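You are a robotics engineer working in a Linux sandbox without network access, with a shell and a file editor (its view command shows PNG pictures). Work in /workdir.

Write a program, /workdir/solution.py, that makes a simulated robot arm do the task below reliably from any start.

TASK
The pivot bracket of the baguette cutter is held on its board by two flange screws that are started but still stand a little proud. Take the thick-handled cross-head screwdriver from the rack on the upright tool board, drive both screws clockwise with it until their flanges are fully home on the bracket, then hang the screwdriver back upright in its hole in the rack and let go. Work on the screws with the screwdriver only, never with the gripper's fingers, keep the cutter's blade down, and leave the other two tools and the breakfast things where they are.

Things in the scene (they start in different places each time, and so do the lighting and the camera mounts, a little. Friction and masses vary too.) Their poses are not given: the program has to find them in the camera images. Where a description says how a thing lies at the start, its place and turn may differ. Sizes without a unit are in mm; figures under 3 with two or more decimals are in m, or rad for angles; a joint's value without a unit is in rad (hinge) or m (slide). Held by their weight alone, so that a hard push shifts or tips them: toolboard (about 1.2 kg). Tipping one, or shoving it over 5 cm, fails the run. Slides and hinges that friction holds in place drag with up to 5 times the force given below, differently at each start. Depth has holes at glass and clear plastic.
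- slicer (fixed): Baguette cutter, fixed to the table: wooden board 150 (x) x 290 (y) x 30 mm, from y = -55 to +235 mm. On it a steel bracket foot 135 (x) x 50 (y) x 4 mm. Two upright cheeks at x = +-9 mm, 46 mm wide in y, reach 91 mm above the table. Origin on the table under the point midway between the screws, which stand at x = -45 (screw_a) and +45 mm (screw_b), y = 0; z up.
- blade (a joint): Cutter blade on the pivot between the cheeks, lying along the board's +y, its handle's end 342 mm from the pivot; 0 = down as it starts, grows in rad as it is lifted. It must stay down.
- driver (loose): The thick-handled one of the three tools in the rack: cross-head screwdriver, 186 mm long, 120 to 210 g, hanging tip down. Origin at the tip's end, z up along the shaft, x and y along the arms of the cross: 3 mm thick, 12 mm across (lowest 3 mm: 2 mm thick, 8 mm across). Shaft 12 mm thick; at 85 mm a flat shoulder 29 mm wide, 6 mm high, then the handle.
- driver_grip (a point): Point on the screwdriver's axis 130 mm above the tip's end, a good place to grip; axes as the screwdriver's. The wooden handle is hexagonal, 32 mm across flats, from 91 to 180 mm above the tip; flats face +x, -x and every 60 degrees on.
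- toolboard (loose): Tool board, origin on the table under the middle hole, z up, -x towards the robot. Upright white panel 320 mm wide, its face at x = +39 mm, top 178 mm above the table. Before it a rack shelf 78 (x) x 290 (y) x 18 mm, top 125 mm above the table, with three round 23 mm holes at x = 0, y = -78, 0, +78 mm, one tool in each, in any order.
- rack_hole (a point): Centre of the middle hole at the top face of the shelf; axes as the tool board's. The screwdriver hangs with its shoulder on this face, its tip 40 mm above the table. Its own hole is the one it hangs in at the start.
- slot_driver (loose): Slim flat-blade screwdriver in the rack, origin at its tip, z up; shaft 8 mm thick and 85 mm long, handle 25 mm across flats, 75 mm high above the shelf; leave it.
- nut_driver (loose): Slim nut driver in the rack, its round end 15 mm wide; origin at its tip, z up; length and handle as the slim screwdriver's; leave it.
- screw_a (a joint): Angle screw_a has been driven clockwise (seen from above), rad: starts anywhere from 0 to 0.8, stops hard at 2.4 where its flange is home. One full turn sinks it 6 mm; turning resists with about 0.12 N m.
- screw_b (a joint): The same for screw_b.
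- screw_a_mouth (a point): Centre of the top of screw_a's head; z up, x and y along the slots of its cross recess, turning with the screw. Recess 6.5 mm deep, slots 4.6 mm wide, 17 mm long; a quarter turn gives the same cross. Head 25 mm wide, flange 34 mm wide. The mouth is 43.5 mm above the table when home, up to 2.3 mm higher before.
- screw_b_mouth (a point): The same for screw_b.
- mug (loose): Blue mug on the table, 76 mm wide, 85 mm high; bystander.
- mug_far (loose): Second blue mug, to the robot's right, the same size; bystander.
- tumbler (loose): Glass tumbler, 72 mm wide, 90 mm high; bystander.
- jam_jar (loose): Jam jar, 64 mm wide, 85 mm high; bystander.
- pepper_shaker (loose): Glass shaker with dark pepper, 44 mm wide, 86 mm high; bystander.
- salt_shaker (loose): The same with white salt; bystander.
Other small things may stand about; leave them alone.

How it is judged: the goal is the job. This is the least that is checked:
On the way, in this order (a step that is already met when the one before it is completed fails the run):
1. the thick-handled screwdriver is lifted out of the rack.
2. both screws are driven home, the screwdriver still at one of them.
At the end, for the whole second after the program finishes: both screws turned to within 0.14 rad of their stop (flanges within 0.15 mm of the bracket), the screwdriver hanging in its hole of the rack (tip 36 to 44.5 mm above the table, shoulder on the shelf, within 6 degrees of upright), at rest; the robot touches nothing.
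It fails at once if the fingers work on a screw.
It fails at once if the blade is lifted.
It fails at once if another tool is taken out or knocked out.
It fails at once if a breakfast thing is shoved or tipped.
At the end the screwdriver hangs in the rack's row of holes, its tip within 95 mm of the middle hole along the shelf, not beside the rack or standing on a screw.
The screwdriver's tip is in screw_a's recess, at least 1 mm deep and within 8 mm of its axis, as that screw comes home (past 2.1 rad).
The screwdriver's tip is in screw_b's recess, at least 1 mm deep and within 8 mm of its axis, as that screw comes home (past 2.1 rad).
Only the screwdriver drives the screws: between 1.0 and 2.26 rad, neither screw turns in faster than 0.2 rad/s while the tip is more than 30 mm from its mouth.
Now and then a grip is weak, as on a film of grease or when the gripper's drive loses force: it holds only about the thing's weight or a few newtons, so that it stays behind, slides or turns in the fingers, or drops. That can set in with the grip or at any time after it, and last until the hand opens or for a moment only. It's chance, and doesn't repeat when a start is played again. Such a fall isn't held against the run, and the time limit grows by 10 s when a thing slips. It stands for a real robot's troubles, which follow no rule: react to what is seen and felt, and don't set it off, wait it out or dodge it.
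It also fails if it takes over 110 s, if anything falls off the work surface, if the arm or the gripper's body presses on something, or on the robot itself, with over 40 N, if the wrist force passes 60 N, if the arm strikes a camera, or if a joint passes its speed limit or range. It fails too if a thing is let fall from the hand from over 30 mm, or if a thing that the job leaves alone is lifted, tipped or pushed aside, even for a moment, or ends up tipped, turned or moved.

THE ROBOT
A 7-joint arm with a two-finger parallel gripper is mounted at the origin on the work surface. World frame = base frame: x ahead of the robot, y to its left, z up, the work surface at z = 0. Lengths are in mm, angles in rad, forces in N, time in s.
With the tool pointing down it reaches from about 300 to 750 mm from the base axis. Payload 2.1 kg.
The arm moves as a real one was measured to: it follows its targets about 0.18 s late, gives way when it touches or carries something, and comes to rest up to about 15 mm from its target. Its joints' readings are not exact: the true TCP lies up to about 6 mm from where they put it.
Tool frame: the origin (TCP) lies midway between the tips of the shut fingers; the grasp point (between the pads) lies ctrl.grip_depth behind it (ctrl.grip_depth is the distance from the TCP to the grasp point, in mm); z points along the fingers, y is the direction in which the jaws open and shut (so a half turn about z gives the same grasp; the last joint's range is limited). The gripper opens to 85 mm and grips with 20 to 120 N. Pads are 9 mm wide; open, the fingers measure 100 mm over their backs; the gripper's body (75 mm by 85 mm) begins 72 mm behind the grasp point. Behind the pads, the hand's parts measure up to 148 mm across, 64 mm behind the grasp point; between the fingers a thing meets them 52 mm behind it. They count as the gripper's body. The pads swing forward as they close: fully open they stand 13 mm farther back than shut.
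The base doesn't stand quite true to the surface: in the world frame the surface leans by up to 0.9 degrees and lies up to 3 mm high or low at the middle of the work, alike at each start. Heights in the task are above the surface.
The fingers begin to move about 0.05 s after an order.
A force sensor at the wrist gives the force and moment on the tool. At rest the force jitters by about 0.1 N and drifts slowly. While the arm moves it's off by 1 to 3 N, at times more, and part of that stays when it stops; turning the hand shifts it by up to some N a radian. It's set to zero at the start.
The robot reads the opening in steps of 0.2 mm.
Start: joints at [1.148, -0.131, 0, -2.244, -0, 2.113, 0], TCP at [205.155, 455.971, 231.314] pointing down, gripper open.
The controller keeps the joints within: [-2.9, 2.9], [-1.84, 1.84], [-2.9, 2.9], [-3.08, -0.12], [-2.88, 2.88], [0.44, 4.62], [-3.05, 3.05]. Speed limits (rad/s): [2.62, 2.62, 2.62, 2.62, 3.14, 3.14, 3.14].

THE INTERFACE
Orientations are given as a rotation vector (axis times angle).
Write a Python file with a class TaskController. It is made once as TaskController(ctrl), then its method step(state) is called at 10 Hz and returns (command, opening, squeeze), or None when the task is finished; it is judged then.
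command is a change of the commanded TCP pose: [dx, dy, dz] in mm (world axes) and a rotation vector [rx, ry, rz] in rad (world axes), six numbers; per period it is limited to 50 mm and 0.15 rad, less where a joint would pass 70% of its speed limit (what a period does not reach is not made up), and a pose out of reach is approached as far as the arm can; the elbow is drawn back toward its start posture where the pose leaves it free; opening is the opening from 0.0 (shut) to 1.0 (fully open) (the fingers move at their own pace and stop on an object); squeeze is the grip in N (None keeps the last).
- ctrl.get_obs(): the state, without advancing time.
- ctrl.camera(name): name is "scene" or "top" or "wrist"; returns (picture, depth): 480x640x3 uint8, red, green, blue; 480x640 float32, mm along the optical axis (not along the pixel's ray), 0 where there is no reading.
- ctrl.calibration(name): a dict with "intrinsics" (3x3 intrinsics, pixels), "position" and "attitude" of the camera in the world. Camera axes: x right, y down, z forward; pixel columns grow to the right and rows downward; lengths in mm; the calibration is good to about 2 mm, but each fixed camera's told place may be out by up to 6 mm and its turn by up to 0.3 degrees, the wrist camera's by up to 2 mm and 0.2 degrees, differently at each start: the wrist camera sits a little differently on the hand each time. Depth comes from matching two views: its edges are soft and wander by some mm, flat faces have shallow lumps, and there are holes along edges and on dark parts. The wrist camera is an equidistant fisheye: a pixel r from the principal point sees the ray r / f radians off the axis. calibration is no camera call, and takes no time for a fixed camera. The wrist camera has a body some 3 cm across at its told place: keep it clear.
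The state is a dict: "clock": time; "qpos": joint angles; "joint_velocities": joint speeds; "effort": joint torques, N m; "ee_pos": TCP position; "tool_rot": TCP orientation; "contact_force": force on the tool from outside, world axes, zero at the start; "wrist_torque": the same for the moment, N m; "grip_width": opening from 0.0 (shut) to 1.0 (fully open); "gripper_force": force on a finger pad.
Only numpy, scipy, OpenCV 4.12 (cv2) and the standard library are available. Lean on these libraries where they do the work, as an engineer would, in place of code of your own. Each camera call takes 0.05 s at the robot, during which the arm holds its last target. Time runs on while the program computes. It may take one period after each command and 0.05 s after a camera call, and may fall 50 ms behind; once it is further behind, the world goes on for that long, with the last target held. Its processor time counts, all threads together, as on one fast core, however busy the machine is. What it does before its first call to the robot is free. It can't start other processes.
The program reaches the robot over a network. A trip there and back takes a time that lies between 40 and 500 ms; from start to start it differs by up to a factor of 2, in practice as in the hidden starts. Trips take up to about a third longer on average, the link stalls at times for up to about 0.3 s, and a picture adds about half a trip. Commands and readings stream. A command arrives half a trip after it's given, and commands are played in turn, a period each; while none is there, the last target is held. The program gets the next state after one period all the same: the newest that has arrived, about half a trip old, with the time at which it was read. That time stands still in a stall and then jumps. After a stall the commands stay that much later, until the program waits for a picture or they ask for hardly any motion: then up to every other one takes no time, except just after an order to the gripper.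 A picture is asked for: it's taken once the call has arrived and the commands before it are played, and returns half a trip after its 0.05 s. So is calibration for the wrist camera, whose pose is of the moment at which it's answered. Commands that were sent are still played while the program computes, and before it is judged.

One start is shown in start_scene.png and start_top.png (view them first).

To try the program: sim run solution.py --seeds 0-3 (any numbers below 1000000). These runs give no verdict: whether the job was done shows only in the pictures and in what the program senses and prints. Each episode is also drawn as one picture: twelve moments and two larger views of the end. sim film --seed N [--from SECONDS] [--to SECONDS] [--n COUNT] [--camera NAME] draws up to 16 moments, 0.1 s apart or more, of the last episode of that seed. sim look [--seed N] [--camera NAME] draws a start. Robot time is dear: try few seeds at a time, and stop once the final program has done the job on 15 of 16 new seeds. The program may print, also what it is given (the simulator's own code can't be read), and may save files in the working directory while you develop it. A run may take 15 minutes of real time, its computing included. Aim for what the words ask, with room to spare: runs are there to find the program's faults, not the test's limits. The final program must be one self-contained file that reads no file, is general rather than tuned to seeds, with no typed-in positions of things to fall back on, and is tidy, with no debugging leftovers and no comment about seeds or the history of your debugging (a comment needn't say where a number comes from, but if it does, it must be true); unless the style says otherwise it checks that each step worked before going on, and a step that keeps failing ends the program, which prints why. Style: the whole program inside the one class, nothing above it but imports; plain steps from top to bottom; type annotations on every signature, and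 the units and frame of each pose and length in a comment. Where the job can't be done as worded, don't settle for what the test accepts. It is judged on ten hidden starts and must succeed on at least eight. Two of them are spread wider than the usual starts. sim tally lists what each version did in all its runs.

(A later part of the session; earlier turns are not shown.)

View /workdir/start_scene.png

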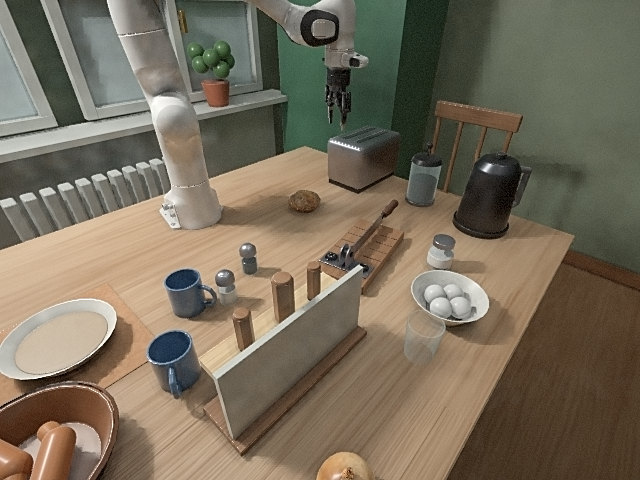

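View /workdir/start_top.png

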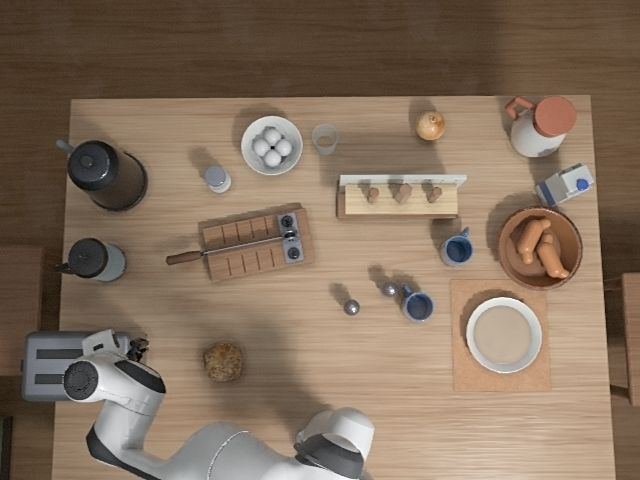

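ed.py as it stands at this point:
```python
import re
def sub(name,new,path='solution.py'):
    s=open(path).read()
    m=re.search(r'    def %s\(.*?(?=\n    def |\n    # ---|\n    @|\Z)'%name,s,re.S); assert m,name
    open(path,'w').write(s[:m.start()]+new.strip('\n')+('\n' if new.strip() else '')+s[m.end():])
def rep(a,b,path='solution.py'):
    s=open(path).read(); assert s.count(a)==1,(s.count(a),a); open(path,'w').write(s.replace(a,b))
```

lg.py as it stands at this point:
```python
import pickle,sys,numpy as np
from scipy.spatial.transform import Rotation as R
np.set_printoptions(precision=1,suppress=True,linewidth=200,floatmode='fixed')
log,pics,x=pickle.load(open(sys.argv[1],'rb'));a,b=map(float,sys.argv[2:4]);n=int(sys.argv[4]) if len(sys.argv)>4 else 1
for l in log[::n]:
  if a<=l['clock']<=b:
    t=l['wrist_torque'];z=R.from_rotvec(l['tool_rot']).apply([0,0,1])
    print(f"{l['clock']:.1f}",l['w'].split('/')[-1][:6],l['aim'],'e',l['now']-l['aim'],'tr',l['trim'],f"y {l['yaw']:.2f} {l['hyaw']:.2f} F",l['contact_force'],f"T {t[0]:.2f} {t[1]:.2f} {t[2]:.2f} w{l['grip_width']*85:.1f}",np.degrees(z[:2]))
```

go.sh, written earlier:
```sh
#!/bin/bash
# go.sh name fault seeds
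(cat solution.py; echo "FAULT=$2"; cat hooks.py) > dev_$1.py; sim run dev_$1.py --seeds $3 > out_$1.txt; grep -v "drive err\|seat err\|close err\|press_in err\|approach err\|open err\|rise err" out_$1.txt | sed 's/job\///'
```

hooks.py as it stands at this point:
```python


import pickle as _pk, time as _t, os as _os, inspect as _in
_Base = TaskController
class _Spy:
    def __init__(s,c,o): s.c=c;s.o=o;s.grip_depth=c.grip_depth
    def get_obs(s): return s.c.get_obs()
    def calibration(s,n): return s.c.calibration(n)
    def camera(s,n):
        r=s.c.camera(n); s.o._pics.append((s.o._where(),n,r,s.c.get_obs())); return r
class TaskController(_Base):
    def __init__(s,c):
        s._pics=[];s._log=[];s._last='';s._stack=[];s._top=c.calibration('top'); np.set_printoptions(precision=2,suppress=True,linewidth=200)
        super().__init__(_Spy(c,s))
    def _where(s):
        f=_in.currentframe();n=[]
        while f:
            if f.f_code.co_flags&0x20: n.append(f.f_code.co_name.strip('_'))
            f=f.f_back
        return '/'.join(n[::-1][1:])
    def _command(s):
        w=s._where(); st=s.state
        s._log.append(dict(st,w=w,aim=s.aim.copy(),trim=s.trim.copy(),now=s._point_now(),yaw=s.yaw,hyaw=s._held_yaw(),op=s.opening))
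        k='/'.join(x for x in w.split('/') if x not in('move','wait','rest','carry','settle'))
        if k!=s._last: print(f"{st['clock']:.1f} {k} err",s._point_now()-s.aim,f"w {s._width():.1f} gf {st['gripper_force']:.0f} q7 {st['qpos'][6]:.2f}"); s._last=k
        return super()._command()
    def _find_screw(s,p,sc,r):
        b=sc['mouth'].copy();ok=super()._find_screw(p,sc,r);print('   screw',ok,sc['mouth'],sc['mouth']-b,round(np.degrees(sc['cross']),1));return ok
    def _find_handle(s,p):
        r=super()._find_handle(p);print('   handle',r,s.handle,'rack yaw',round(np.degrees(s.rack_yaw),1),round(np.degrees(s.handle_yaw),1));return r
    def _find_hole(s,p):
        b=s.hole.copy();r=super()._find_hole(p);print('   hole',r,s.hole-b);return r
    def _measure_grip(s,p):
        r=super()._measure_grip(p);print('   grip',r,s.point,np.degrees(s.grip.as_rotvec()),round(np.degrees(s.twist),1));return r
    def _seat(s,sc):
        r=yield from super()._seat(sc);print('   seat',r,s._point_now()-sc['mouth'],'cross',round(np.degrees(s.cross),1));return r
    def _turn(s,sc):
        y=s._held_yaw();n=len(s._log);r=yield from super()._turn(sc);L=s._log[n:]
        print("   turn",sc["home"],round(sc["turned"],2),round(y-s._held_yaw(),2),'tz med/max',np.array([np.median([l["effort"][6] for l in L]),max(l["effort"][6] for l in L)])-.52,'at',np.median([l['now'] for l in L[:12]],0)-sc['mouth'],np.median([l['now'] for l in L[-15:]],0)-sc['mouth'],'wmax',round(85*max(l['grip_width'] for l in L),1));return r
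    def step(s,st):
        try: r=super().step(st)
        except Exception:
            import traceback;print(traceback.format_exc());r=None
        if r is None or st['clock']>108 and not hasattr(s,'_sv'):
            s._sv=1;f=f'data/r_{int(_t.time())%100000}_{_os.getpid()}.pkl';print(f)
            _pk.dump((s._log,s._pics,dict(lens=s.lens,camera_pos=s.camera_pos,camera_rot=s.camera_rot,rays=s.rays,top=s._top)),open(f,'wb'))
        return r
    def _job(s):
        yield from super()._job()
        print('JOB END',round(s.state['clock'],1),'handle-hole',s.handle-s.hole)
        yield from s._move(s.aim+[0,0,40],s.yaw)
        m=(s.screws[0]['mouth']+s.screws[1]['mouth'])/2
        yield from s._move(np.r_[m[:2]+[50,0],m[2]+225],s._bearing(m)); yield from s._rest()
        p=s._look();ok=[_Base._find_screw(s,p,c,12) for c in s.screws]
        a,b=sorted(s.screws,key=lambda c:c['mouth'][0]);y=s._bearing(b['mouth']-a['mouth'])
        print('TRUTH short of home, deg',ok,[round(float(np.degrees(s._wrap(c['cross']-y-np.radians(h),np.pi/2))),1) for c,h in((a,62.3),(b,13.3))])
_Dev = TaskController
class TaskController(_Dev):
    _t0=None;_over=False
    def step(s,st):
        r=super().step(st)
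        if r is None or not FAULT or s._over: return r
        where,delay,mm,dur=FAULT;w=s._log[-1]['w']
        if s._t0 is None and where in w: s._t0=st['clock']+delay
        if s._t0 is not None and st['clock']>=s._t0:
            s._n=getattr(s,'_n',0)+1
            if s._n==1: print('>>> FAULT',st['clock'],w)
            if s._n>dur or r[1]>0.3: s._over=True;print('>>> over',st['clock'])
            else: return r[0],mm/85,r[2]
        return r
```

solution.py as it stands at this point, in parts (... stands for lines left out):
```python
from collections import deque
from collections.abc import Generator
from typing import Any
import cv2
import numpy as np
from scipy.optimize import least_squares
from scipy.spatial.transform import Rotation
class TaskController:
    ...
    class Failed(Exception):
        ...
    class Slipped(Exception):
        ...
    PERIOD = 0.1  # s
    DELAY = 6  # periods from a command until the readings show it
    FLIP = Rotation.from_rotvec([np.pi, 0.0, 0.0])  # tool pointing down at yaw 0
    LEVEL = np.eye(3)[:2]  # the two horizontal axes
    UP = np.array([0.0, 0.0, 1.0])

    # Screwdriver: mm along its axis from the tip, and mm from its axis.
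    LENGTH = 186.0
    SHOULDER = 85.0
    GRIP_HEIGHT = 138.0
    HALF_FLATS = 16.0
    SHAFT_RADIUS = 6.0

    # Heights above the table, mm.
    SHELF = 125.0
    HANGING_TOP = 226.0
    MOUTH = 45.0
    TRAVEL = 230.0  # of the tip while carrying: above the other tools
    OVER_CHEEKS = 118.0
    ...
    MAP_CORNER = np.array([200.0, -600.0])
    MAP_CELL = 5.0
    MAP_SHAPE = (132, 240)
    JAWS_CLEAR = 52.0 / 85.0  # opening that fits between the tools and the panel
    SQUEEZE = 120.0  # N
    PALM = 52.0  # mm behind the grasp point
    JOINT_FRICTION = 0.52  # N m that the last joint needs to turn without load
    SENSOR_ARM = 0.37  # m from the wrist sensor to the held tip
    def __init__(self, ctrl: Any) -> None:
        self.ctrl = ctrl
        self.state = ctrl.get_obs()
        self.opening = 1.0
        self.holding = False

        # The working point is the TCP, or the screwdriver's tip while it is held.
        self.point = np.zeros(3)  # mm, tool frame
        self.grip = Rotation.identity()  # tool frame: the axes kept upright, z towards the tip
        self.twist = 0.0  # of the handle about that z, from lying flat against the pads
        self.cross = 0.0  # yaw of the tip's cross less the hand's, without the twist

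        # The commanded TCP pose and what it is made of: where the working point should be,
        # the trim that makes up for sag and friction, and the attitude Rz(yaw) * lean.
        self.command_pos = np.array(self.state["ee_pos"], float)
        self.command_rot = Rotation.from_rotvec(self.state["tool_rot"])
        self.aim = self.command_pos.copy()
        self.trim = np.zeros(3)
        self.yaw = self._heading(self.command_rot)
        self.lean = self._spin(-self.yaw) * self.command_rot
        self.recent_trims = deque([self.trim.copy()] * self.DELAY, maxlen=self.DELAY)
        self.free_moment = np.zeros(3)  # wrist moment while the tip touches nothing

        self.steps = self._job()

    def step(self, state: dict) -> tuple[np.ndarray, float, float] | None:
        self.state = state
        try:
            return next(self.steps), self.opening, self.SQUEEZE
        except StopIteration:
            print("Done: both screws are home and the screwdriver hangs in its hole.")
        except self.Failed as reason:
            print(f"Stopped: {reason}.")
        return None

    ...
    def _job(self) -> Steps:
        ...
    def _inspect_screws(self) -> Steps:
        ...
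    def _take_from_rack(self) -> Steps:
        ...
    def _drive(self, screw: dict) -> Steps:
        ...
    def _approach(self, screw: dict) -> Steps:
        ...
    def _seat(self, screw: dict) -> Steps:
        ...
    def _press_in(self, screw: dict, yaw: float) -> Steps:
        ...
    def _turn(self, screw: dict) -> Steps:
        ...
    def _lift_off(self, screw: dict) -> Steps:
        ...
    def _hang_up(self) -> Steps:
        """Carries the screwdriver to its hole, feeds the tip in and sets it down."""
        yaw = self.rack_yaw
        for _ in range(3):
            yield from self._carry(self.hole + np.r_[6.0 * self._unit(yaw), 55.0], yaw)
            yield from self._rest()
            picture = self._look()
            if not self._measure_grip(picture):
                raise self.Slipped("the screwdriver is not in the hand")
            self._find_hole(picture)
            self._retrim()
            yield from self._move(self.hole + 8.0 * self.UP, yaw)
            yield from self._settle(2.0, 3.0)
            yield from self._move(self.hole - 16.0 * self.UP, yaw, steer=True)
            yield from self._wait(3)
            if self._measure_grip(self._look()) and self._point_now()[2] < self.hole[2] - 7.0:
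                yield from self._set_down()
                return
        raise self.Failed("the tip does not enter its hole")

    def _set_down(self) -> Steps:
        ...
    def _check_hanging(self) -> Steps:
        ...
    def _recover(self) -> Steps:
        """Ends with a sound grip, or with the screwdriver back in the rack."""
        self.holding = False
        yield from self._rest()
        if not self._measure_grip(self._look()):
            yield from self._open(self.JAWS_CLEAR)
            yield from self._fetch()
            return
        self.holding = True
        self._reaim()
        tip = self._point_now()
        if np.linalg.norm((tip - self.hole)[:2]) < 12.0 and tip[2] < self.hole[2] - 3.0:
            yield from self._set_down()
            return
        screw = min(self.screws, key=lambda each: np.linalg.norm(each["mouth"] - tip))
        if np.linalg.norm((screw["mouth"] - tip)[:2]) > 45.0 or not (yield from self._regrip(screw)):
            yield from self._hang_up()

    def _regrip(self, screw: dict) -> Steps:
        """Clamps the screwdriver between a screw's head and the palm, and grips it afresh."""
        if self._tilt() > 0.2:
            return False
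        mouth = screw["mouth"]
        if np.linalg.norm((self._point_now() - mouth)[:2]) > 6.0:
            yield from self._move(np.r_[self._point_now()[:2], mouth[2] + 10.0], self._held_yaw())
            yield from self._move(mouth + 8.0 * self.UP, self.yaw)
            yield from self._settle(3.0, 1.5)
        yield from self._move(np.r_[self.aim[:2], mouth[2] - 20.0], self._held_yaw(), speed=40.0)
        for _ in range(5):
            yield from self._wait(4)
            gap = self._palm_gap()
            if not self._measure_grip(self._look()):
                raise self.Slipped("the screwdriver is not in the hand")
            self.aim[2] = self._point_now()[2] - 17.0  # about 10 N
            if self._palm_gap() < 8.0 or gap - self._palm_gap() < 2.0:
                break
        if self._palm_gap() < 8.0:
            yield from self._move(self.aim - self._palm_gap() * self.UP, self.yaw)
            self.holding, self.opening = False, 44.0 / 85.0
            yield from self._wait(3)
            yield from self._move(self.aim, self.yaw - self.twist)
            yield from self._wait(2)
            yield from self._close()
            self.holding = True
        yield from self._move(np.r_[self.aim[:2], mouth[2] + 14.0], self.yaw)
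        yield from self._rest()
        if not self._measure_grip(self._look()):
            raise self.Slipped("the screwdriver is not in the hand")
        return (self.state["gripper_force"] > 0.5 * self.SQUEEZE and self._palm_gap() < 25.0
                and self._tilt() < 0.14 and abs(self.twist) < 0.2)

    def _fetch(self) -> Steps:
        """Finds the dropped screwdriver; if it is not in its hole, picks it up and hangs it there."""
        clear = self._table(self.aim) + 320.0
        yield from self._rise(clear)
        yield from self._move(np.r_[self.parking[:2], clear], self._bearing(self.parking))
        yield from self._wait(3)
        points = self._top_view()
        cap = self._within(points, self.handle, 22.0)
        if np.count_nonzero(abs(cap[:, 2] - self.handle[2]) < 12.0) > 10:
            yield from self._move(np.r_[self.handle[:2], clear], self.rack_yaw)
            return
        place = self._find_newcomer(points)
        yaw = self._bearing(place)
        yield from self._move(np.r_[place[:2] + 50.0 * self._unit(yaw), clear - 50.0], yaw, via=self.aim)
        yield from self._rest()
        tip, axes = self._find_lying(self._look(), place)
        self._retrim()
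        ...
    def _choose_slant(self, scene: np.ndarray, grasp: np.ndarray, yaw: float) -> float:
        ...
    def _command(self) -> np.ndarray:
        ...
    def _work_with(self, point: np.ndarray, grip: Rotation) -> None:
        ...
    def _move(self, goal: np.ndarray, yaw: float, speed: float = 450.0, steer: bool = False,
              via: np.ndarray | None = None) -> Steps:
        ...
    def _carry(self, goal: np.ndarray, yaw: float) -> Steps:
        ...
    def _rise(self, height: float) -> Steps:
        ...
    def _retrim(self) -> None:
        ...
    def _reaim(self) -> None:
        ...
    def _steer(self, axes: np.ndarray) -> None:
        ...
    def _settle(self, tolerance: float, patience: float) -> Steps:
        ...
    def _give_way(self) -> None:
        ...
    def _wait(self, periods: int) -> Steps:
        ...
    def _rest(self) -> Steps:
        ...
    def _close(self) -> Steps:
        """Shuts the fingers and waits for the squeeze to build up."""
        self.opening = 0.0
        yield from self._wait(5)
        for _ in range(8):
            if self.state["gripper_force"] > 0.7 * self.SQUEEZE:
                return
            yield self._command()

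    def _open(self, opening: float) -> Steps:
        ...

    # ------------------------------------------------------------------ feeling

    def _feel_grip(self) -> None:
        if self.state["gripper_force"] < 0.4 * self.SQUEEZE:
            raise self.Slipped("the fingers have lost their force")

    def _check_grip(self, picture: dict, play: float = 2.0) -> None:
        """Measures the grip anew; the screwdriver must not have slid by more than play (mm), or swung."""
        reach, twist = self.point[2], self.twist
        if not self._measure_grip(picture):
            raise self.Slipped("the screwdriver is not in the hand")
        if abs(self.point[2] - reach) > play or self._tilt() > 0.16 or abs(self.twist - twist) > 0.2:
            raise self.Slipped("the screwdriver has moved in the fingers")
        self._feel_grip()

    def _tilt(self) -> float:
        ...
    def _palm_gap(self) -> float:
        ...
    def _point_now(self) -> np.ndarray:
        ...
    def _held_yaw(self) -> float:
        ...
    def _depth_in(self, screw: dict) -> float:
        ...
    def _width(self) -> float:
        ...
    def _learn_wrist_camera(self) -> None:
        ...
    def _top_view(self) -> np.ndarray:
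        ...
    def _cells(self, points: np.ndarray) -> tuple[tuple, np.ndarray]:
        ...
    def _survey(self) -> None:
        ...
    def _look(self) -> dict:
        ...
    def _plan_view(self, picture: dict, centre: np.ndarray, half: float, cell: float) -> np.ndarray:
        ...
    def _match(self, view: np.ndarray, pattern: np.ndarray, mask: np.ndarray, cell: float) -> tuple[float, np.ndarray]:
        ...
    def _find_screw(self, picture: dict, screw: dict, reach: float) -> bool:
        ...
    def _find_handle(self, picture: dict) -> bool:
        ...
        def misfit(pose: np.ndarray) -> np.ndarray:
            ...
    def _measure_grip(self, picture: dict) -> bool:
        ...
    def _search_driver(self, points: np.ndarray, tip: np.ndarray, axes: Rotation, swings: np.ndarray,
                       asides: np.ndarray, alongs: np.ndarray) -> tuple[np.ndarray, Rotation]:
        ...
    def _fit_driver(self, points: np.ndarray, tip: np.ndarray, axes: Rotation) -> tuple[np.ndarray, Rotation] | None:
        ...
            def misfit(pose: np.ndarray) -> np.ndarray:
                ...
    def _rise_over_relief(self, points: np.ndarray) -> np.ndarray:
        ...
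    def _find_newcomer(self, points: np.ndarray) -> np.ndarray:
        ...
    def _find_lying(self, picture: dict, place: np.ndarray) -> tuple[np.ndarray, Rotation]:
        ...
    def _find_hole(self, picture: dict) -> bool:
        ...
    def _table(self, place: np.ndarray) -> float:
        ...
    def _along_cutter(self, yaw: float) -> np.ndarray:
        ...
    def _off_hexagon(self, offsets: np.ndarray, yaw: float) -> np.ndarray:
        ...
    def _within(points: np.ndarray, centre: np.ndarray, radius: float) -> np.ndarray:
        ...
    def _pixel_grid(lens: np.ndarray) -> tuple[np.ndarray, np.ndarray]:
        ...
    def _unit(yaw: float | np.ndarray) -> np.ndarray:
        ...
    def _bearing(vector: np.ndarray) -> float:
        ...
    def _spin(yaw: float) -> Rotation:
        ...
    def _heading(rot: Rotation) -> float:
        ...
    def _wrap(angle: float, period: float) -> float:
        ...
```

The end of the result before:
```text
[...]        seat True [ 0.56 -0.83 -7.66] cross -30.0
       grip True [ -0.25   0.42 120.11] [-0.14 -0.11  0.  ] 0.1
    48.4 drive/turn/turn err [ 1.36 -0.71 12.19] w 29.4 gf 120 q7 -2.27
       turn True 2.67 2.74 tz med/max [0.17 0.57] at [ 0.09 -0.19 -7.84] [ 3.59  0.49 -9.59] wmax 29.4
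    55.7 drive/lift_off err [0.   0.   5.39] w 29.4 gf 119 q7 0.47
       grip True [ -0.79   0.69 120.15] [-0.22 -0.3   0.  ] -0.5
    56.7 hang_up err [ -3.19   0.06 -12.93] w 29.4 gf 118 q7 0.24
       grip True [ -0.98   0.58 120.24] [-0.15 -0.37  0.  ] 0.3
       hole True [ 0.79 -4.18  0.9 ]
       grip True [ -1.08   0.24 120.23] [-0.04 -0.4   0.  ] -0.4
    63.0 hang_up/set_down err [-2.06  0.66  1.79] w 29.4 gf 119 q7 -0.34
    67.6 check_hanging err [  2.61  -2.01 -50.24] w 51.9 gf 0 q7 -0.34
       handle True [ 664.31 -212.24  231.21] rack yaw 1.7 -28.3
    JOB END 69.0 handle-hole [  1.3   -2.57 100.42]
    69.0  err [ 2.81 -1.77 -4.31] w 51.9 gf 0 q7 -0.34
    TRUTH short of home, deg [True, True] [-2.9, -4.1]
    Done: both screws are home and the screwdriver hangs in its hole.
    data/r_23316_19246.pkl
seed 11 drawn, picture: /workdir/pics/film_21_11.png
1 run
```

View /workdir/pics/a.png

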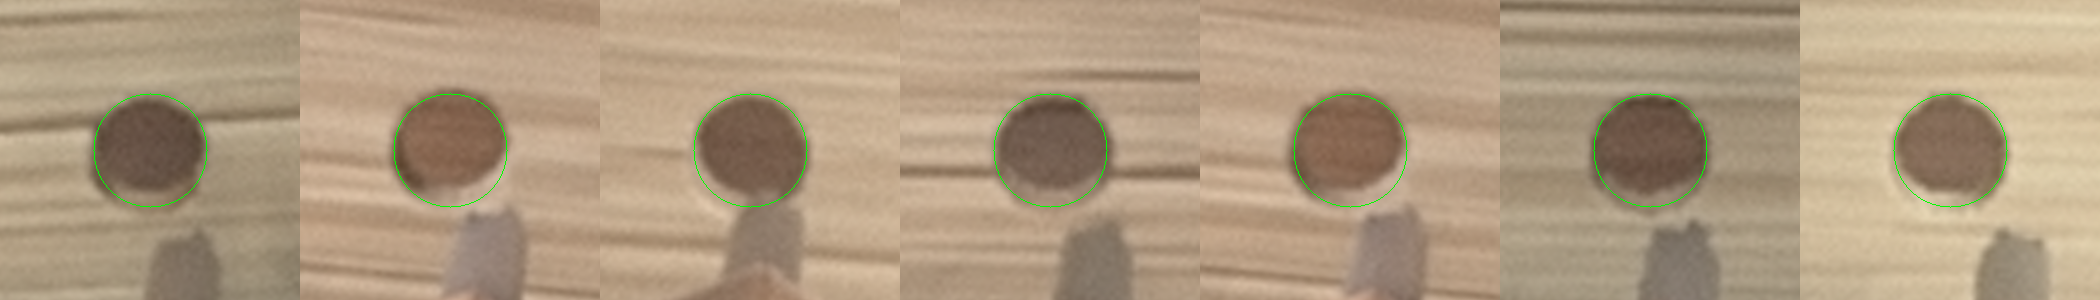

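```bash
cd /workdir; cat > e5.py <<'E'
from ed import *
rep("GRIP_HEIGHT = 138.0","GRIP_HEIGHT = 144.0  # leaves the handle's top well clear of the fingers' linkage")
rep("        self.opening = 1.0\n","        self.opening, self.squeeze = 1.0, self.SQUEEZE\n")
rep("self.opening, self.SQUEEZE\n        except","self.opening, self.squeeze\n        except")
rep("    PALM = 52","    GENTLE = 20.0  # N\n    PALM = 52")
sub('_regrip','''
    def _regrip(self, screw: dict) -> Steps:
        """Clamps the screwdriver between a screw's head and the palm, and grips it afresh.

        A firm grip does not let the handle slide up to the palm, and is left as it is.
        Returns whether the grip is then fit for driving.
        """
        if self._tilt() > 0.2:
            return False
        mouth = screw["mouth"]
        if np.linalg.norm((self._point_now() - mouth)[:2]) > 6.0:
            yield from self._move(np.r_[self.aim[:2], max(self.aim[2], mouth[2] + 10.0)], self._held_yaw())
            yield from self._move(mouth + 8.0 * self.UP, self.yaw)
            yield from self._settle(3.0, 1.5)
        weak = self.state["gripper_force"] < 0.4 * self.SQUEEZE
        self.squeeze = self.GENTLE if weak else self.SQUEEZE
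        yield from self._move(np.r_[self.aim[:2], mouth[2] - 22.0], self._held_yaw(), speed=50.0)
        for _ in range(6):
            yield from self._wait(4)
            gap = self._palm_gap()
            self._require_grip(self._look())
            self.aim[2] = self._point_now()[2] - 18.0  # about 11 N
            if self._palm_gap() < 6.0 or gap - self._palm_gap() < 1.5:
                break
        if self._palm_gap() < 18.0:
            yield from self._move(self.aim - (self._palm_gap() - 4.0) * self.UP, self.yaw)
            self.holding, self.opening, self.squeeze = False, 43.0 / 85.0, self.GENTLE
            yield from self._wait(3)
            yield from self._move(self.aim, self.yaw - self.twist)
            yield from self._wait(self.DELAY)
            # The linkage would pinch a top that touches the palm, so the hand rises as it shuts.
            self.aim[2] = self._point_now()[2] + 13.0
            yield from self._wait(3)
            self.opening = 0.0
            yield from self._wait(self.DELAY)
            self.holding = True
            self._require_grip(self._look())
        if self._palm_gap() > 3.0:
            self.squeeze = self.SQUEEZE
        yield from self._move(np.r_[self.aim[:2], mouth[2] + 14.0], self.yaw)
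        yield from self._rest()
        self._require_grip(self._look())
        return (self.state["gripper_force"] > 0.5 * self.SQUEEZE and self._palm_gap() < 30.0
                and self._tilt() < 0.14 and abs(self.twist) < 0.2)
''')
rep('''            if not self._measure_grip(picture):
                raise self.Slipped("the screwdriver is not in the hand")
            self._find_hole''','''            self._require_grip(picture)
            self._find_hole''')
rep('''        if not self._measure_grip(picture):
            raise self.Slipped("the screwdriver is not in the hand")
        if abs''','''        self._require_grip(picture)
        if abs''')
rep('''        if not self._measure_grip(self._look()):
            raise self.Slipped("the fallen screwdriver was not caught")
''','''        self._require_grip(self._look())
''')
rep('''    def _check_grip(''','''    def _require_grip(self, picture: dict) -> None:
        if not self._measure_grip(picture):
            raise self.Slipped("the screwdriver is not in the hand")

    def _check_grip(''')
rep('''        self.opening = 0.0
        yield from self._wait(5)''','''        self.opening, self.squeeze = 0.0, self.SQUEEZE
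        yield from self._wait(5)''')
E
python3 e5.py; sed -i "s/if r is None or st\['clock'\]>108 and not hasattr(s,'_sv'):/if 'recover' in s._log[-1]['w'] and len(s._log)%3==0 and r is not None: _pk.dump((s._log,[],0),open('data\/last.pkl','wb'))\n        if r is None or st['clock']>108 and not hasattr(s,'_sv'):/" hooks.py
./go.sh c "('turn',1.5,31.85,999)" 10; python3 lg.py data/last.pkl 22 33
```

```text
seed 10: stopped at 110.01 s: out of time (110.01 s, 0.61 s of it while the program computed)
  peaks (forces smoothed over 0.04 s; joint_speed as a share of its limit): {'wrist_N': 34.99, 'joint_speed': 0.58}
  printed:
    0.0 inspect_screws err [-0.01  0.01 -1.08] w 85.0 gf 0 q7 -0.00
       screw True [594.    41.04  47.38] [ 5.  -6.5 -3.4] 85.0
       screw True [510.68  73.32  46.13] [ 6.25 -5.   -4.64] 54.2
    3.9 take_from_rack err [ 0.47  7.75 -5.99] w 85.0 gf 0 q7 -0.01
       handle True [ 497.54 -287.88  230.45] rack yaw -1.9 -9.6
       handle True [ 498.9  -285.61  230.37] rack yaw -1.9 -8.8
    14.6 take_from_rack err [ 1.44  0.52 -3.54] w 29.6 gf 119 q7 -0.88
       grip True [ -3.37   1.58 127.08] [-0.03 -1.05  0.  ] -1.0
       grip True [ -1.98   0.9  127.11] [ 0.2  -0.53  0.  ] -0.9
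       screw True [594.25  44.79  48.11] [0.25 3.75 0.73] 84.9
       seat True [-1.41  0.18 -7.59] cross -30.0
       grip True [ -2.22   1.12 127.1 ] [ 0.21 -0.64  0.  ] -0.1
    23.3 drive/turn/turn err [ 0.2  -1.05 12.35] w 29.4 gf 119 q7 -2.02
    >>> FAULT 24.475 drive/turn/turn
    Recovering: the fingers have lost their force.
    24.8 recover err [ 4.93 -4.17 11.41] w 31.7 gf 5 q7 -1.13
       grip True [ -2.22   1.31 126.53] [ 0.06 -0.65  0.  ] -1.1
    25.6 recover/regrip err [ 0.    0.   12.32] w 31.9 gf 4 q7 -0.78
       grip True [ -2.03   1.31 126.5 ] [ 0.09 -0.54  0.  ] -1.0
    >>> over 26.825
       grip False [ -2.03   1.31 126.5 ] [ 0.09 -0.54  0.  ] -1.0
    Recovering: the screwdriver is not in the hand.
    29.4 recover err [-1.04  2.52  0.84] w 0.0 gf 0 q7 -0.78
       grip False [ -2.03   1.31 126.5 ] [ 0.09 -0.54  0.  ] -1.0
    32.1 recover/fetch err [ -0.85   0.67 -31.  ] w 51.9 gf 0 q7 -0.78
    47.9 recover/fetch err [-54.21   8.91  -3.71] w 1.6 gf 80 q7 -0.72
       grip False [-100.33    0.     84.6 ] [  0.   -44.16   0.  ] 0.0
    Recovering: the screwdriver is not in the hand.
    49.1 recover err [-55.11   9.33 -41.38] w 1.6 gf 72 q7 -0.72
       grip False [-100.33    0.     84.6 ] [  0.   -44.16   0.  ] 0.0
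    52.4 recover/fetch err [-39.96   2.09 -73.23] w 51.9 gf 0 q7 -0.91
    68.1 recover/fetch err [-72.33  -1.89  -2.5 ] w 1.6 gf 72 q7 -0.68
       grip False [-100.33    0.     84.6 ] [  0.   -44.16   0.  ] 0.0
    Recovering: the screwdriver is not in the hand.
    69.4 recover err [-70.86  -1.75 -42.17] w 1.4 gf 70 q7 -0.68
       grip False [-100.33    0.     84.6 ] [  0.   -44.16   0.  ] 0.0
    72.7 recover/fetch err [-75.73   1.94 -25.87] w 51.9 gf 0 q7 -0.90
    88.3 recover/fetch err [-83.46  -3.63  33.58] w 0.0 gf 17 q7 -0.61
       grip False [-100.33    0.     84.6 ] [  0.   -44.16   0.  ] 0.0
    Recovering: the screwdriver is not in the hand.
    89.5 recover err [-77.01  -5.74  -5.85] w 0.0 gf 9 q7 -0.62
       grip False [-100.33    0.     84.6 ] [  0.   -44.16   0.  ] 0.0
    92.7 recover/fetch err [-102.38    0.41  -65.23] w 51.9 gf 0 q7 -0.77
    data/r_23485_21610.pkl
    108.6 recover/fetch err [-133.56   -0.09   -3.62] w 0.0 gf 0 q7 -0.59
       grip False [-100.33    0.     84.6 ] [  0.   -44.16   0.  ] 0.0
    Recovering: the screwdriver is not in the hand.
    109.8 recover err [-125.94    3.64  -10.44] w 0.0 gf 0 q7 -0.59
seed 10 drawn, picture: /workdir/pics/film_22_10.png
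1 run
22.0 move [594.3  44.8  40.1] e [ 0.1 -1.4  6.8] tr [ 3.2 -4.3  7.4] y 1.99 1.97 F [-0.3 -1.6  1.1] T 0.00 0.16 -0.06 w29.4 [-1.3  0.7]
22.1 seat [594.3  44.8  40.1] e [ 0.2 -1.4  6.7] tr [ 2.6 -3.6  7.4] y 1.99 1.97 F [-0.5 -1.8  1.8] T 0.00 0.25 -0.06 w29.4 [-1.3  0.7]
22.2 seat [594.3  44.8  40.1] e [ 0.3 -1.5  6.6] tr [ 2.0 -3.2  7.4] y 2.05 1.97 F [-0.2 -1.5 -0.2] T 0.12 0.04 -0.07 w29.4 [-1.3  0.6]
22.3 seat [594.3  44.8  40.1] e [ 0.6 -1.1  5.8] tr [ 1.5 -3.1  7.4] y 2.08 1.97 F [ 0.5 -0.8 -0.8] T 0.32 -0.11 -0.06 w29.4 [-1.2  0.6]
22.4 press_ [594.1  44.9  37.6] e [ 0.3 -0.8  6.4] tr [ 1.5 -3.1  7.4] y 1.99 1.97 F [-0.2 -1.5  1.6] T 0.04 0.21 -0.04 w29.4 [-1.2  0.6]
22.6 press_ [593.9  45.0  35.1] e [ 0.5 -1.0  8.9] tr [ 1.5 -3.1  7.4] y 2.07 1.98 F [ 0.1 -1.5  1.1] T 0.07 0.18 -0.06 w29.4 [-1.1  0.6]
22.6 press_ [593.7  45.0  32.6] e [ 0.7 -0.8 11.4] tr [ 1.5 -3.1  7.4] y 2.12 2.00 F [-0.9 -1.4  1.4] T -0.07 0.22 -0.06 w29.4 [-1.1  0.6]
22.8 press_ [593.7  45.2  30.1] e [ 0.4 -1.0 13.6] tr [ 1.5 -3.1  7.4] y 2.13 2.04 F [ 0.2 -0.9  0.9] T 0.24 0.00 -0.06 w29.4 [-1.2  0.6]
22.8 press_ [593.7  45.6  28.1] e [ 0.2 -1.4 14.9] tr [ 1.5 -3.1  7.4] y 2.08 2.03 F [ 0.2 -0.4 -0.7] T 0.52 -0.10 -0.10 w29.4 [-1.2  0.6]
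23.3 turn [593.7  45.8  28.1] e [ 0.2 -1.0 12.4] tr [ 1.5 -3.1  7.4] y 2.05 2.09 F [-0.7 -1.0  5.6] T 0.36 0.48 -0.07 w29.4 [-1.0  0.5]
23.4 turn [593.2  46.0  28.1] e [ 0.7 -1.2 12.4] tr [ 1.5 -3.1  7.4] y 1.99 2.09 F [-1.0 -1.3  5.7] T 0.27 0.58 -0.07 w29.4 [-1.0  0.5]
23.5 turn [592.8  46.2  28.1] e [ 1.1 -1.5 12.4] tr [ 1.5 -3.1  7.4] y 1.90 2.09 F [-0.8 -1.4  5.8] T 0.28 0.56 -0.07 w29.4 [-1.0  0.5]
23.6 turn [592.4  46.6  28.1] e [ 1.5 -1.9 12.4] tr [ 1.5 -3.1  7.4] y 1.81 2.09 F [-0.9 -0.9  5.6] T 0.39 0.53 -0.07 w29.4 [-1.0  0.5]
23.7 turn [592.1  46.9  28.1] e [ 1.8 -2.2 12.3] tr [ 1.5 -3.1  7.4] y 1.72 2.08 F [-0.7 -1.0  5.5] T 0.38 0.45 -0.07 w29.4 [-1.0  0.5]
23.8 turn [591.8  47.1  28.1] e [ 2.7 -2.7 12.4] tr [ 1.5 -3.1  7.4] y 1.63 2.03 F [-0.4 -0.8  5.5] T 0.28 0.42 -0.07 w29.4 [-0.9  0.5]
23.9 turn [591.4  47.4  28.1] e [ 3.2 -3.1 12.4] tr [ 1.5 -3.1  7.4] y 1.54 1.97 F [-0.3 -1.3  5.6] T 0.30 0.46 -0.04 w29.4 [-0.8  0.4]
24.0 turn [591.1  47.6  28.1] e [ 3.3 -3.0 12.4] tr [ 1.5 -3.1  7.4] y 1.45 1.91 F [-1.2 -0.2  5.7] T 0.27 0.43 -0.01 w29.4 [-0.8  0.4]
24.1 turn [590.8  47.8  28.1] e [ 3.3 -2.8 12.4] tr [ 1.5 -3.1  7.4] y 1.36 1.82 F [-0.9 -1.4  5.7] T 0.25 0.39 -0.01 w29.4 [-0.7  0.4]
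24.2 turn [590.5  48.0  28.1] e [ 3.6 -3.0 12.3] tr [ 1.5 -3.1  7.4] y 1.27 1.73 F [-0.6 -0.5  4.9] T 0.20 0.37 0.10 w29.4 [-0.6  0.3]
24.3 turn [590.3  48.2  28.1] e [ 3.9 -3.2 12.3] tr [ 1.5 -3.1  7.4] y 1.18 1.64 F [ 0.3 -1.5  5.7] T 0.18 0.34 0.09 w29.4 [-0.5  0.3]
24.4 turn [590.0  48.3  28.1] e [ 4.2 -3.4 12.2] tr [ 1.5 -3.1  7.4] y 1.09 1.55 F [-0.8 -0.8  5.5] T 0.15 0.30 0.09 w29.4 [-0.4  0.2]
24.5 turn [589.8  48.5  28.1] e [ 4.5 -3.6 12.1] tr [ 1.5 -3.1  7.4] y 1.00 1.47 F [-0.6 -0.3  5.2] T 0.14 0.29 0.11 w29.4 [-0.3  0.2]
24.6 turn [589.6  48.6  28.1] e [ 4.7 -3.8 12.0] tr [ 1.5 -3.1  7.4] y 0.91 1.38 F [-0.6 -0.0  5.1] T 0.11 0.26 0.11 w29.4 [-0.2  0.1]
24.7 turn [589.4  48.7  28.1] e [ 4.9 -4.0 12.0] tr [ 1.5 -3.1  7.4] y 0.82 1.28 F [-0.7 -0.4  5.1] T 0.09 0.23 0.10 w29.4 [-0.1  0.1]
24.8 wait [589.4  48.7  28.1] e [ 4.9 -4.2 11.4] tr [ 1.5 -3.1  7.4] y 0.82 1.20 F [-0.4  0.1  5.6] T 0.04 0.25 0.11 w31.7 [-0.1  0.0]
24.9 wait [589.4  48.7  28.1] e [ 4.7 -4.3 11.2] tr [ 1.5 -3.1  7.4] y 0.82 1.10 F [-0.3 -0.1  4.9] T 0.06 0.14 0.12 w31.9 [ 0.0 -0.1]
25.0 wait [589.4  48.7  28.1] e [ 4.8 -4.4 11.2] tr [ 1.5 -3.1  7.4] y 0.82 1.04 F [-0.2 -0.1  4.8] T 0.02 0.17 0.14 w31.9 [ 0.0 -0.1]
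25.1 wait [589.4  48.7  28.1] e [ 4.8 -4.4 11.1] tr [ 1.5 -3.1  7.4] y 0.82 0.93 F [-0.8  0.5  3.6] T 0.01 0.15 0.12 w31.9 [ 0.1 -0.2]
25.2 rest [589.4  48.7  28.1] e [ 4.8 -4.4 11.1] tr [ 1.5 -3.1  7.4] y 0.82 0.89 F [-0.6  0.6  4.3] T -0.08 0.16 0.13 w31.9 [ 0.1 -0.2]
25.6 move [594.3  44.0  27.4] e [ 0.0  0.0 12.3] tr [-3.3  1.4  7.4] y 0.84 0.85 F [-0.0  0.4  4.4] T 0.01 0.17 0.13 w31.9 [ 0.1 -0.2]
25.7 move [594.3  44.0  26.1] e [-0.0 -0.0 13.6] tr [-3.3  1.4  7.4] y 0.85 0.85 F [-0.4  0.4  4.2] T 0.03 0.16 0.12 w31.9 [ 0.1 -0.2]
25.8 wait [594.3  44.0  26.1] e [-0.0  0.0 13.6] tr [-3.3  1.4  7.4] y 0.85 0.85 F [-0.2  0.3  4.4] T 0.01 0.16 0.12 w31.9 [ 0.1 -0.2]
25.9 wait [594.3  44.0  26.1] e [ 0.0 -0.0 13.6] tr [-3.3  1.4  7.4] y 0.85 0.85 F [-0.3  0.4  4.6] T 0.03 0.19 0.13 w31.9 [ 0.1 -0.2]
26.0 wait [594.3  44.0  26.1] e [ 0.1  0.0 13.6] tr [-3.3  1.4  7.4] y 0.85 0.85 F [-0.4  0.4  5.6] T 0.06 0.26 0.13 w31.9 [ 0.2 -0.2]
26.1 wait [594.3  44.0  26.1] e [ 0.1  0.0 13.5] tr [-3.3  1.4  7.4] y 0.85 0.85 F [-0.5  0.4  5.7] T 0.06 0.29 0.12 w31.9 [ 0.2 -0.2]
26.6 move [594.4  44.2  18.1] e [ 0.1  0.0 21.6] tr [-3.3  1.4  7.4] y 0.85 0.85 F [-0.3  0.4  5.7] T 0.07 0.28 0.13 w31.9 [ 0.2 -0.2]
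26.7 move [594.4  44.2  14.5] e [ 0.1 -0.0 25.2] tr [-3.3  1.4  7.4] y 0.85 0.85 F [-0.5  0.4  5.8] T 0.08 0.29 0.13 w31.9 [ 0.2 -0.2]
26.8 wait [594.4  44.2  14.5] e [ 0.1 -0.0 25.2] tr [-3.3  1.4  7.4] y 0.85 0.85 F [-0.5  0.5  5.7] T 0.07 0.29 0.13 w31.9 [ 0.2 -0.2]
26.9 wait [594.4  44.2  14.5] e [ 0.1  0.0 25.1] tr [-3.3  1.4  7.4] y 0.85 0.85 F [-0.6  0.6  6.7] T 0.10 0.33 0.12 w31.9 [ 0.2 -0.2]
27.0 wait [594.4  44.2  14.5] e [ 1.1  0.1 24.9] tr [-3.3  1.4  7.4] y 0.85 0.85 F [-1.8  0.9 10.9] T 0.28 0.68 0.12 w31.9 [ 0.4 -0.2]
27.1 move [594.4  44.2  14.5] e [ 1.0  0.4 23.7] tr [-3.3  1.4  7.4] y 0.86 0.85 F [1.0 0.7 1.2] T 0.01 -0.05 0.01 w36.7 [ 0.4 -0.2]
27.2 move [594.4  44.2  14.5] e [-4.3 -0.1 14.0] tr [-3.3  1.4  7.4] y 0.87 0.85 F [ 0.4  0.7 -0.3] T -0.08 -0.03 0.02 w43.1 [ 0.1 -0.2]
27.3 wait [594.4  44.2  14.5] e [-7.1 -0.4  7.9] tr [-3.3  1.4  7.4] y 0.87 0.85 F [-0.0  0.3 -0.6] T -0.01 0.04 -0.00 w43.1 [-0.2 -0.3]
27.4 wait [594.4  44.2  14.5] e [-7.9 -0.6  5.6] tr [-3.3  1.4  7.4] y 0.87 0.85 F [-0.3  0.6 -0.4] T -0.01 0.01 -0.01 w43.1 [-0.3 -0.3]
27.5 wait [594.4  44.2  14.5] e [-7.8 -0.4  5.6] tr [-3.3  1.4  7.4] y 0.87 0.85 F [0.1 0.6 0.2] T -0.01 -0.01 0.01 w43.1 [-0.3 -0.3]
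27.6 wait [594.4  44.2  14.5] e [-7.8  0.2  5.6] tr [-3.3  1.4  7.4] y 0.87 0.85 F [0.1 0.5 0.1] T -0.00 0.00 0.01 w43.1 [-0.3 -0.3]
27.7 wait [594.4  44.2  14.5] e [-7.8  0.6  5.6] tr [-3.3  1.4  7.4] y 0.87 0.85 F [ 0.3  0.5 -0.1] T 0.01 0.01 0.00 w43.1 [-0.3 -0.2]
27.8 wait [594.4  44.2  14.5] e [-7.8  1.0  5.6] tr [-3.3  1.4  7.4] y 0.87 0.86 F [0.1 0.5 0.1] T -0.01 0.00 0.01 w43.1 [-0.3 -0.2]
27.9 wait [594.4  44.2  33.1] e [ -7.8   1.2 -13.0] tr [-3.3  1.4  7.4] y 0.87 0.86 F [ 0.3  0.5 -0.1] T -0.00 0.01 0.01 w43.1 [-0.3 -0.2]
27.9 wait [594.4  44.2  33.1] e [ -7.8   1.2 -13.0] tr [-3.3  1.4  7.4] y 0.87 0.86 F [0.5 0.4 0.0] T 0.00 0.01 0.00 w43.1 [-0.3 -0.2]
27.9 wait [594.4  44.2  33.1] e [ -7.8   1.2 -13.0] tr [-3.3  1.4  7.4] y 0.87 0.86 F [0.5 0.4 0.0] T 0.00 0.01 0.00 w43.1 [-0.3 -0.2]
28.2 wait [594.4  44.2  33.1] e [ -7.8   1.3 -13.0] tr [-3.3  1.4  7.4] y 0.87 0.86 F [0.0 0.3 0.1] T -0.01 0.01 0.01 w43.1 [-0.3 -0.2]
28.3 wait [594.4  44.2  33.1] e [ -7.8   1.3 -13.0] tr [-3.3  1.4  7.4] y 0.87 0.86 F [0.3 0.3 0.3] T -0.02 0.01 0.02 w43.1 [-0.3 -0.2]
28.4 wait [594.4  44.2  33.1] e [ -7.2   1.4 -12.1] tr [-3.3  1.4  7.4] y 0.87 0.86 F [ 0.0  0.6 -1.2] T -0.01 0.05 0.01 w43.1 [-0.2 -0.2]
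28.5 wait [594.4  44.2  33.1] e [-4.6  1.7 -8.1] tr [-3.3  1.4  7.4] y 0.87 0.86 F [ 0.8  0.6 -0.3] T 0.01 0.01 0.01 w43.1 [ 0.2 -0.1]
28.6 wait [594.4  44.2  33.1] e [-1.8  2.1 -2.7] tr [-3.3  1.4  7.4] y 0.87 0.86 F [ 0.1  0.3 -0.1] T 0.00 0.01 0.00 w41.6 [ 0.7 -0.1]
28.7 wait [594.4  44.2  33.1] e [-1.0  2.3  0.5] tr [-3.3  1.4  7.4] y 0.87 0.86 F [ 0.1  0.6 -0.2] T 0.01 0.03 0.00 w24.6 [ 0.9 -0.0]
29.4 wait [594.4  44.2  33.1] e [-1.0  2.5  0.8] tr [-3.3  1.4  7.4] y 0.87 0.86 F [-0.0  0.6 -0.3] T -0.00 0.02 -0.00 w0.0 [0.9 0.0]
29.4 wait [594.4  44.2  33.1] e [-1.0  2.5  0.8] tr [-3.3  1.4  7.4] y 0.87 0.86 F [-0.1  0.4 -0.4] T -0.00 0.03 -0.00 w0.0 [0.9 0.0]
29.6 wait [594.4  44.2  33.1] e [-1.0  2.5  0.8] tr [-3.3  1.4  7.4] y 0.87 0.86 F [-0.3  0.6 -0.3] T -0.01 0.04 0.00 w0.0 [0.9 0.0]
29.6 wait [594.4  44.2  33.1] e [-1.1  2.5  0.8] tr [-3.3  1.4  7.4] y 0.87 0.86 F [ 0.1  0.4 -0.5] T -0.00 0.04 -0.00 w0.0 [0.9 0.0]
29.8 rest [594.4  44.2  33.1] e [-1.1  2.6  0.8] tr [-3.3  1.4  7.4] y 0.87 0.86 F [ 0.1  0.4 -0.4] T -0.00 0.03 0.01 w0.0 [0.9 0.0]
30.2 open [594.4  44.2  33.1] e [-1.0  2.7  0.8] tr [-3.3  1.4  7.4] y 0.87 0.86 F [-0.1  0.5 -0.3] T -0.01 0.02 -0.01 w0.0 [0.9 0.0]
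30.3 open [594.4  44.2  33.1] e [-1.1  2.7  0.8] tr [-3.3  1.4  7.4] y 0.87 0.86 F [-0.3  0.3 -0.4] T -0.01 0.02 -0.01 w0.0 [0.9 0.0]
30.4 open [594.4  44.2  33.1] e [-1.1  2.7  0.8] tr [-3.3  1.4  7.4] y 0.87 0.86 F [-0.1  0.4 -0.1] T -0.01 0.03 -0.01 w0.0 [0.9 0.1]
30.5 open [594.4  44.2  33.1] e [-1.1  2.7  0.8] tr [-3.3  1.4  7.4] y 0.87 0.86 F [ 0.1  0.3 -0.1] T -0.01 0.03 -0.01 w12.0 [0.9 0.1]
30.6 open [594.4  44.2  33.1] e [-1.1  2.7  0.8] tr [-3.3  1.4  7.4] y 0.87 0.86 F [-0.1  0.3 -0.0] T -0.00 0.03 -0.00 w27.1 [0.9 0.1]
30.6 open [594.4  44.2  33.1] e [-1.1  2.7  0.8] tr [-3.3  1.4  7.4] y 0.87 0.86 F [-0.1  0.3 -0.2] T -0.02 0.03 0.00 w40.7 [0.9 0.1]
30.7 move [593.8  45.8 162.4] e [-2.2  3.4 -2.0] tr [-3.3  1.4  7.4] y 0.87 0.86 F [-0.3  0.5  0.0] T -0.01 0.03 -0.01 w51.7 [0.9 0.1]
30.9 move [593.8  45.8 170.2] e [-2.2  3.4 -9.8] tr [-3.3  1.4  7.4] y 0.87 0.86 F [-0.3  0.2 -0.3] T -0.01 0.03 -0.00 w51.9 [0.9 0.1]
31.0 move [593.8  45.8 182.1] e [ -2.2   3.4 -21.7] tr [-3.3  1.4  7.4] y 0.87 0.86 F [-0.2  0.4 -0.2] T -0.01 0.02 -0.01 w51.9 [0.9 0.1]
31.1 move [593.8  45.8 197.1] e [ -2.2   3.4 -36.7] tr [-3.3  1.4  7.4] y 0.87 0.86 F [-0.1  0.5 -0.0] T -0.01 0.03 -0.01 w51.9 [0.9 0.1]
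31.1 move [593.8  45.8 214.4] e [ -2.3   3.4 -53.9] tr [-3.3  1.4  7.4] y 0.87 0.86 F [ 0.0  0.3 -0.6] T -0.02 0.03 -0.00 w51.9 [0.9 0.1]
31.2 move [593.8  45.8 233.1] e [ -2.7   3.4 -70.4] tr [-3.3  1.4  7.4] y 0.87 0.86 F [-0.1  0.3 -1.2] T 0.01 0.04 -0.00 w51.9 [0.8 0.1]
31.4 move [593.8  45.8 252.3] e [ -2.8   3.5 -82.7] tr [-3.3  1.4  7.4] y 0.87 0.86 F [ 0.8  0.7 -0.7] T -0.01 0.04 0.01 w51.9 [0.6 0.1]
31.4 move [593.8  45.8 270.9] e [ -2.6   3.6 -90.4] tr [-3.3  1.4  7.4] y 0.87 0.86 F [ 0.3  0.2 -0.7] T -0.01 0.03 0.00 w51.9 [0.6 0.1]
31.6 move [593.8  45.8 288.3] e [ -2.4   3.7 -90.1] tr [-3.3  1.4  7.4] y 0.87 0.86 F [-0.5 -0.1 -0.3] T -0.02 0.02 -0.00 w51.9 [0.6 0.1]
31.7 move [593.8  45.8 303.3] e [ -2.6   3.8 -84.3] tr [-3.3  1.4  7.4] y 0.87 0.86 F [ 0.4  1.0 -0.1] T -0.01 0.04 0.01 w51.9 [0.6 0.2]
31.8 move [593.8  45.8 315.2] e [ -2.9   3.8 -76.0] tr [-3.3  1.4  7.4] y 0.87 0.86 F [0.2 0.8 0.0] T -0.01 0.04 0.02 w51.9 [0.7 0.2]
31.9 move [593.8  45.8 323.0] e [ -3.4   3.9 -63.8] tr [-3.3  1.4  7.4] y 0.87 0.86 F [ 0.4  1.0 -0.1] T -0.01 0.04 0.01 w51.9 [0.7 0.2]
32.0 move [593.8  45.8 325.8] e [ -3.8   3.9 -47.8] tr [-3.3  1.4  7.4] y 0.87 0.86 F [0.2 0.1 0.6] T -0.01 0.04 0.00 w51.9 [0.8 0.3]
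32.1 move [590.7  49.1 325.8] e [ -0.9   0.7 -31.0] tr [-3.3  1.4  7.4] y 0.87 0.86 F [-0.3  0.5 -0.3] T -0.03 0.04 0.00 w51.9 [0.8 0.3]
32.1 move [581.8  58.5 325.8] e [  8.1  -8.7 -19.1] tr [-3.3  1.4  7.4] y 0.88 0.86 F [-0.1  0.5  0.5] T -0.02 0.04 0.01 w51.9 [0.9 0.3]
32.2 move [567.8  73.2 325.8] e [ 22.3 -23.4  -7.3] tr [-3.3  1.4  7.4] y 0.89 0.86 F [-0.1  0.1 -0.1] T -0.03 0.02 -0.01 w51.9 [0.9 0.3]
32.3 move [549.3  92.6 325.8] e [ 41.2 -42.7  -1.2] tr [-3.3  1.4  7.4] y 0.90 0.86 F [-0.5  0.1  0.2] T -0.02 0.01 -0.01 w51.9 [0.9 0.3]
32.5 move [527.2 116.0 325.8] e [ 63.2 -64.9   1.2] tr [-3.3  1.4  7.4] y 0.92 0.86 F [-0.1 -0.2 -0.4] T -0.07 0.04 -0.01 w51.9 [0.9 0.3]
32.6 move [501.9 142.6 325.8] e [ 86.8 -87.2   1.4] tr [-3.3  1.4  7.4] y 0.94 0.87 F [ 0.4 -0.9  0.2] T -0.09 -0.03 -0.00 w51.9 [0.8 0.4]
32.6 move [474.3 171.7 325.8] e [ 110.1 -108.1    1.4] tr [-3.3  1.4  7.4] y 0.96 0.88 F [ 0.9 -0.4  0.2] T -0.11 -0.05 0.01 w51.9 [0.6 0.4]
32.7 move [445.0 202.5 325.8] e [ 136.6 -134.8    1.4] tr [-3.3  1.4  7.4] y 0.98 0.89 F [ 1.1 -0.4 -0.2] T -0.11 -0.08 -0.02 w51.9 [0.5 0.4]
32.9 move [414.7 234.5 325.8] e [ 139.7 -133.1    2.3] tr [-3.3  1.4  7.4] y 1.00 0.92 F [ 1.8 -0.2 -1.2] T -0.09 -0.08 -0.02 w51.9 [-0.1  0.3]
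33.0 move [384.0 266.8 325.8] e [ 149.6 -141.4    3.7] tr [-3.3  1.4  7.4] y 1.02 0.94 F [ 0.6 -0.4  0.1] T 0.07 0.02 0.01 w51.9 [-0.3  0.2]
```

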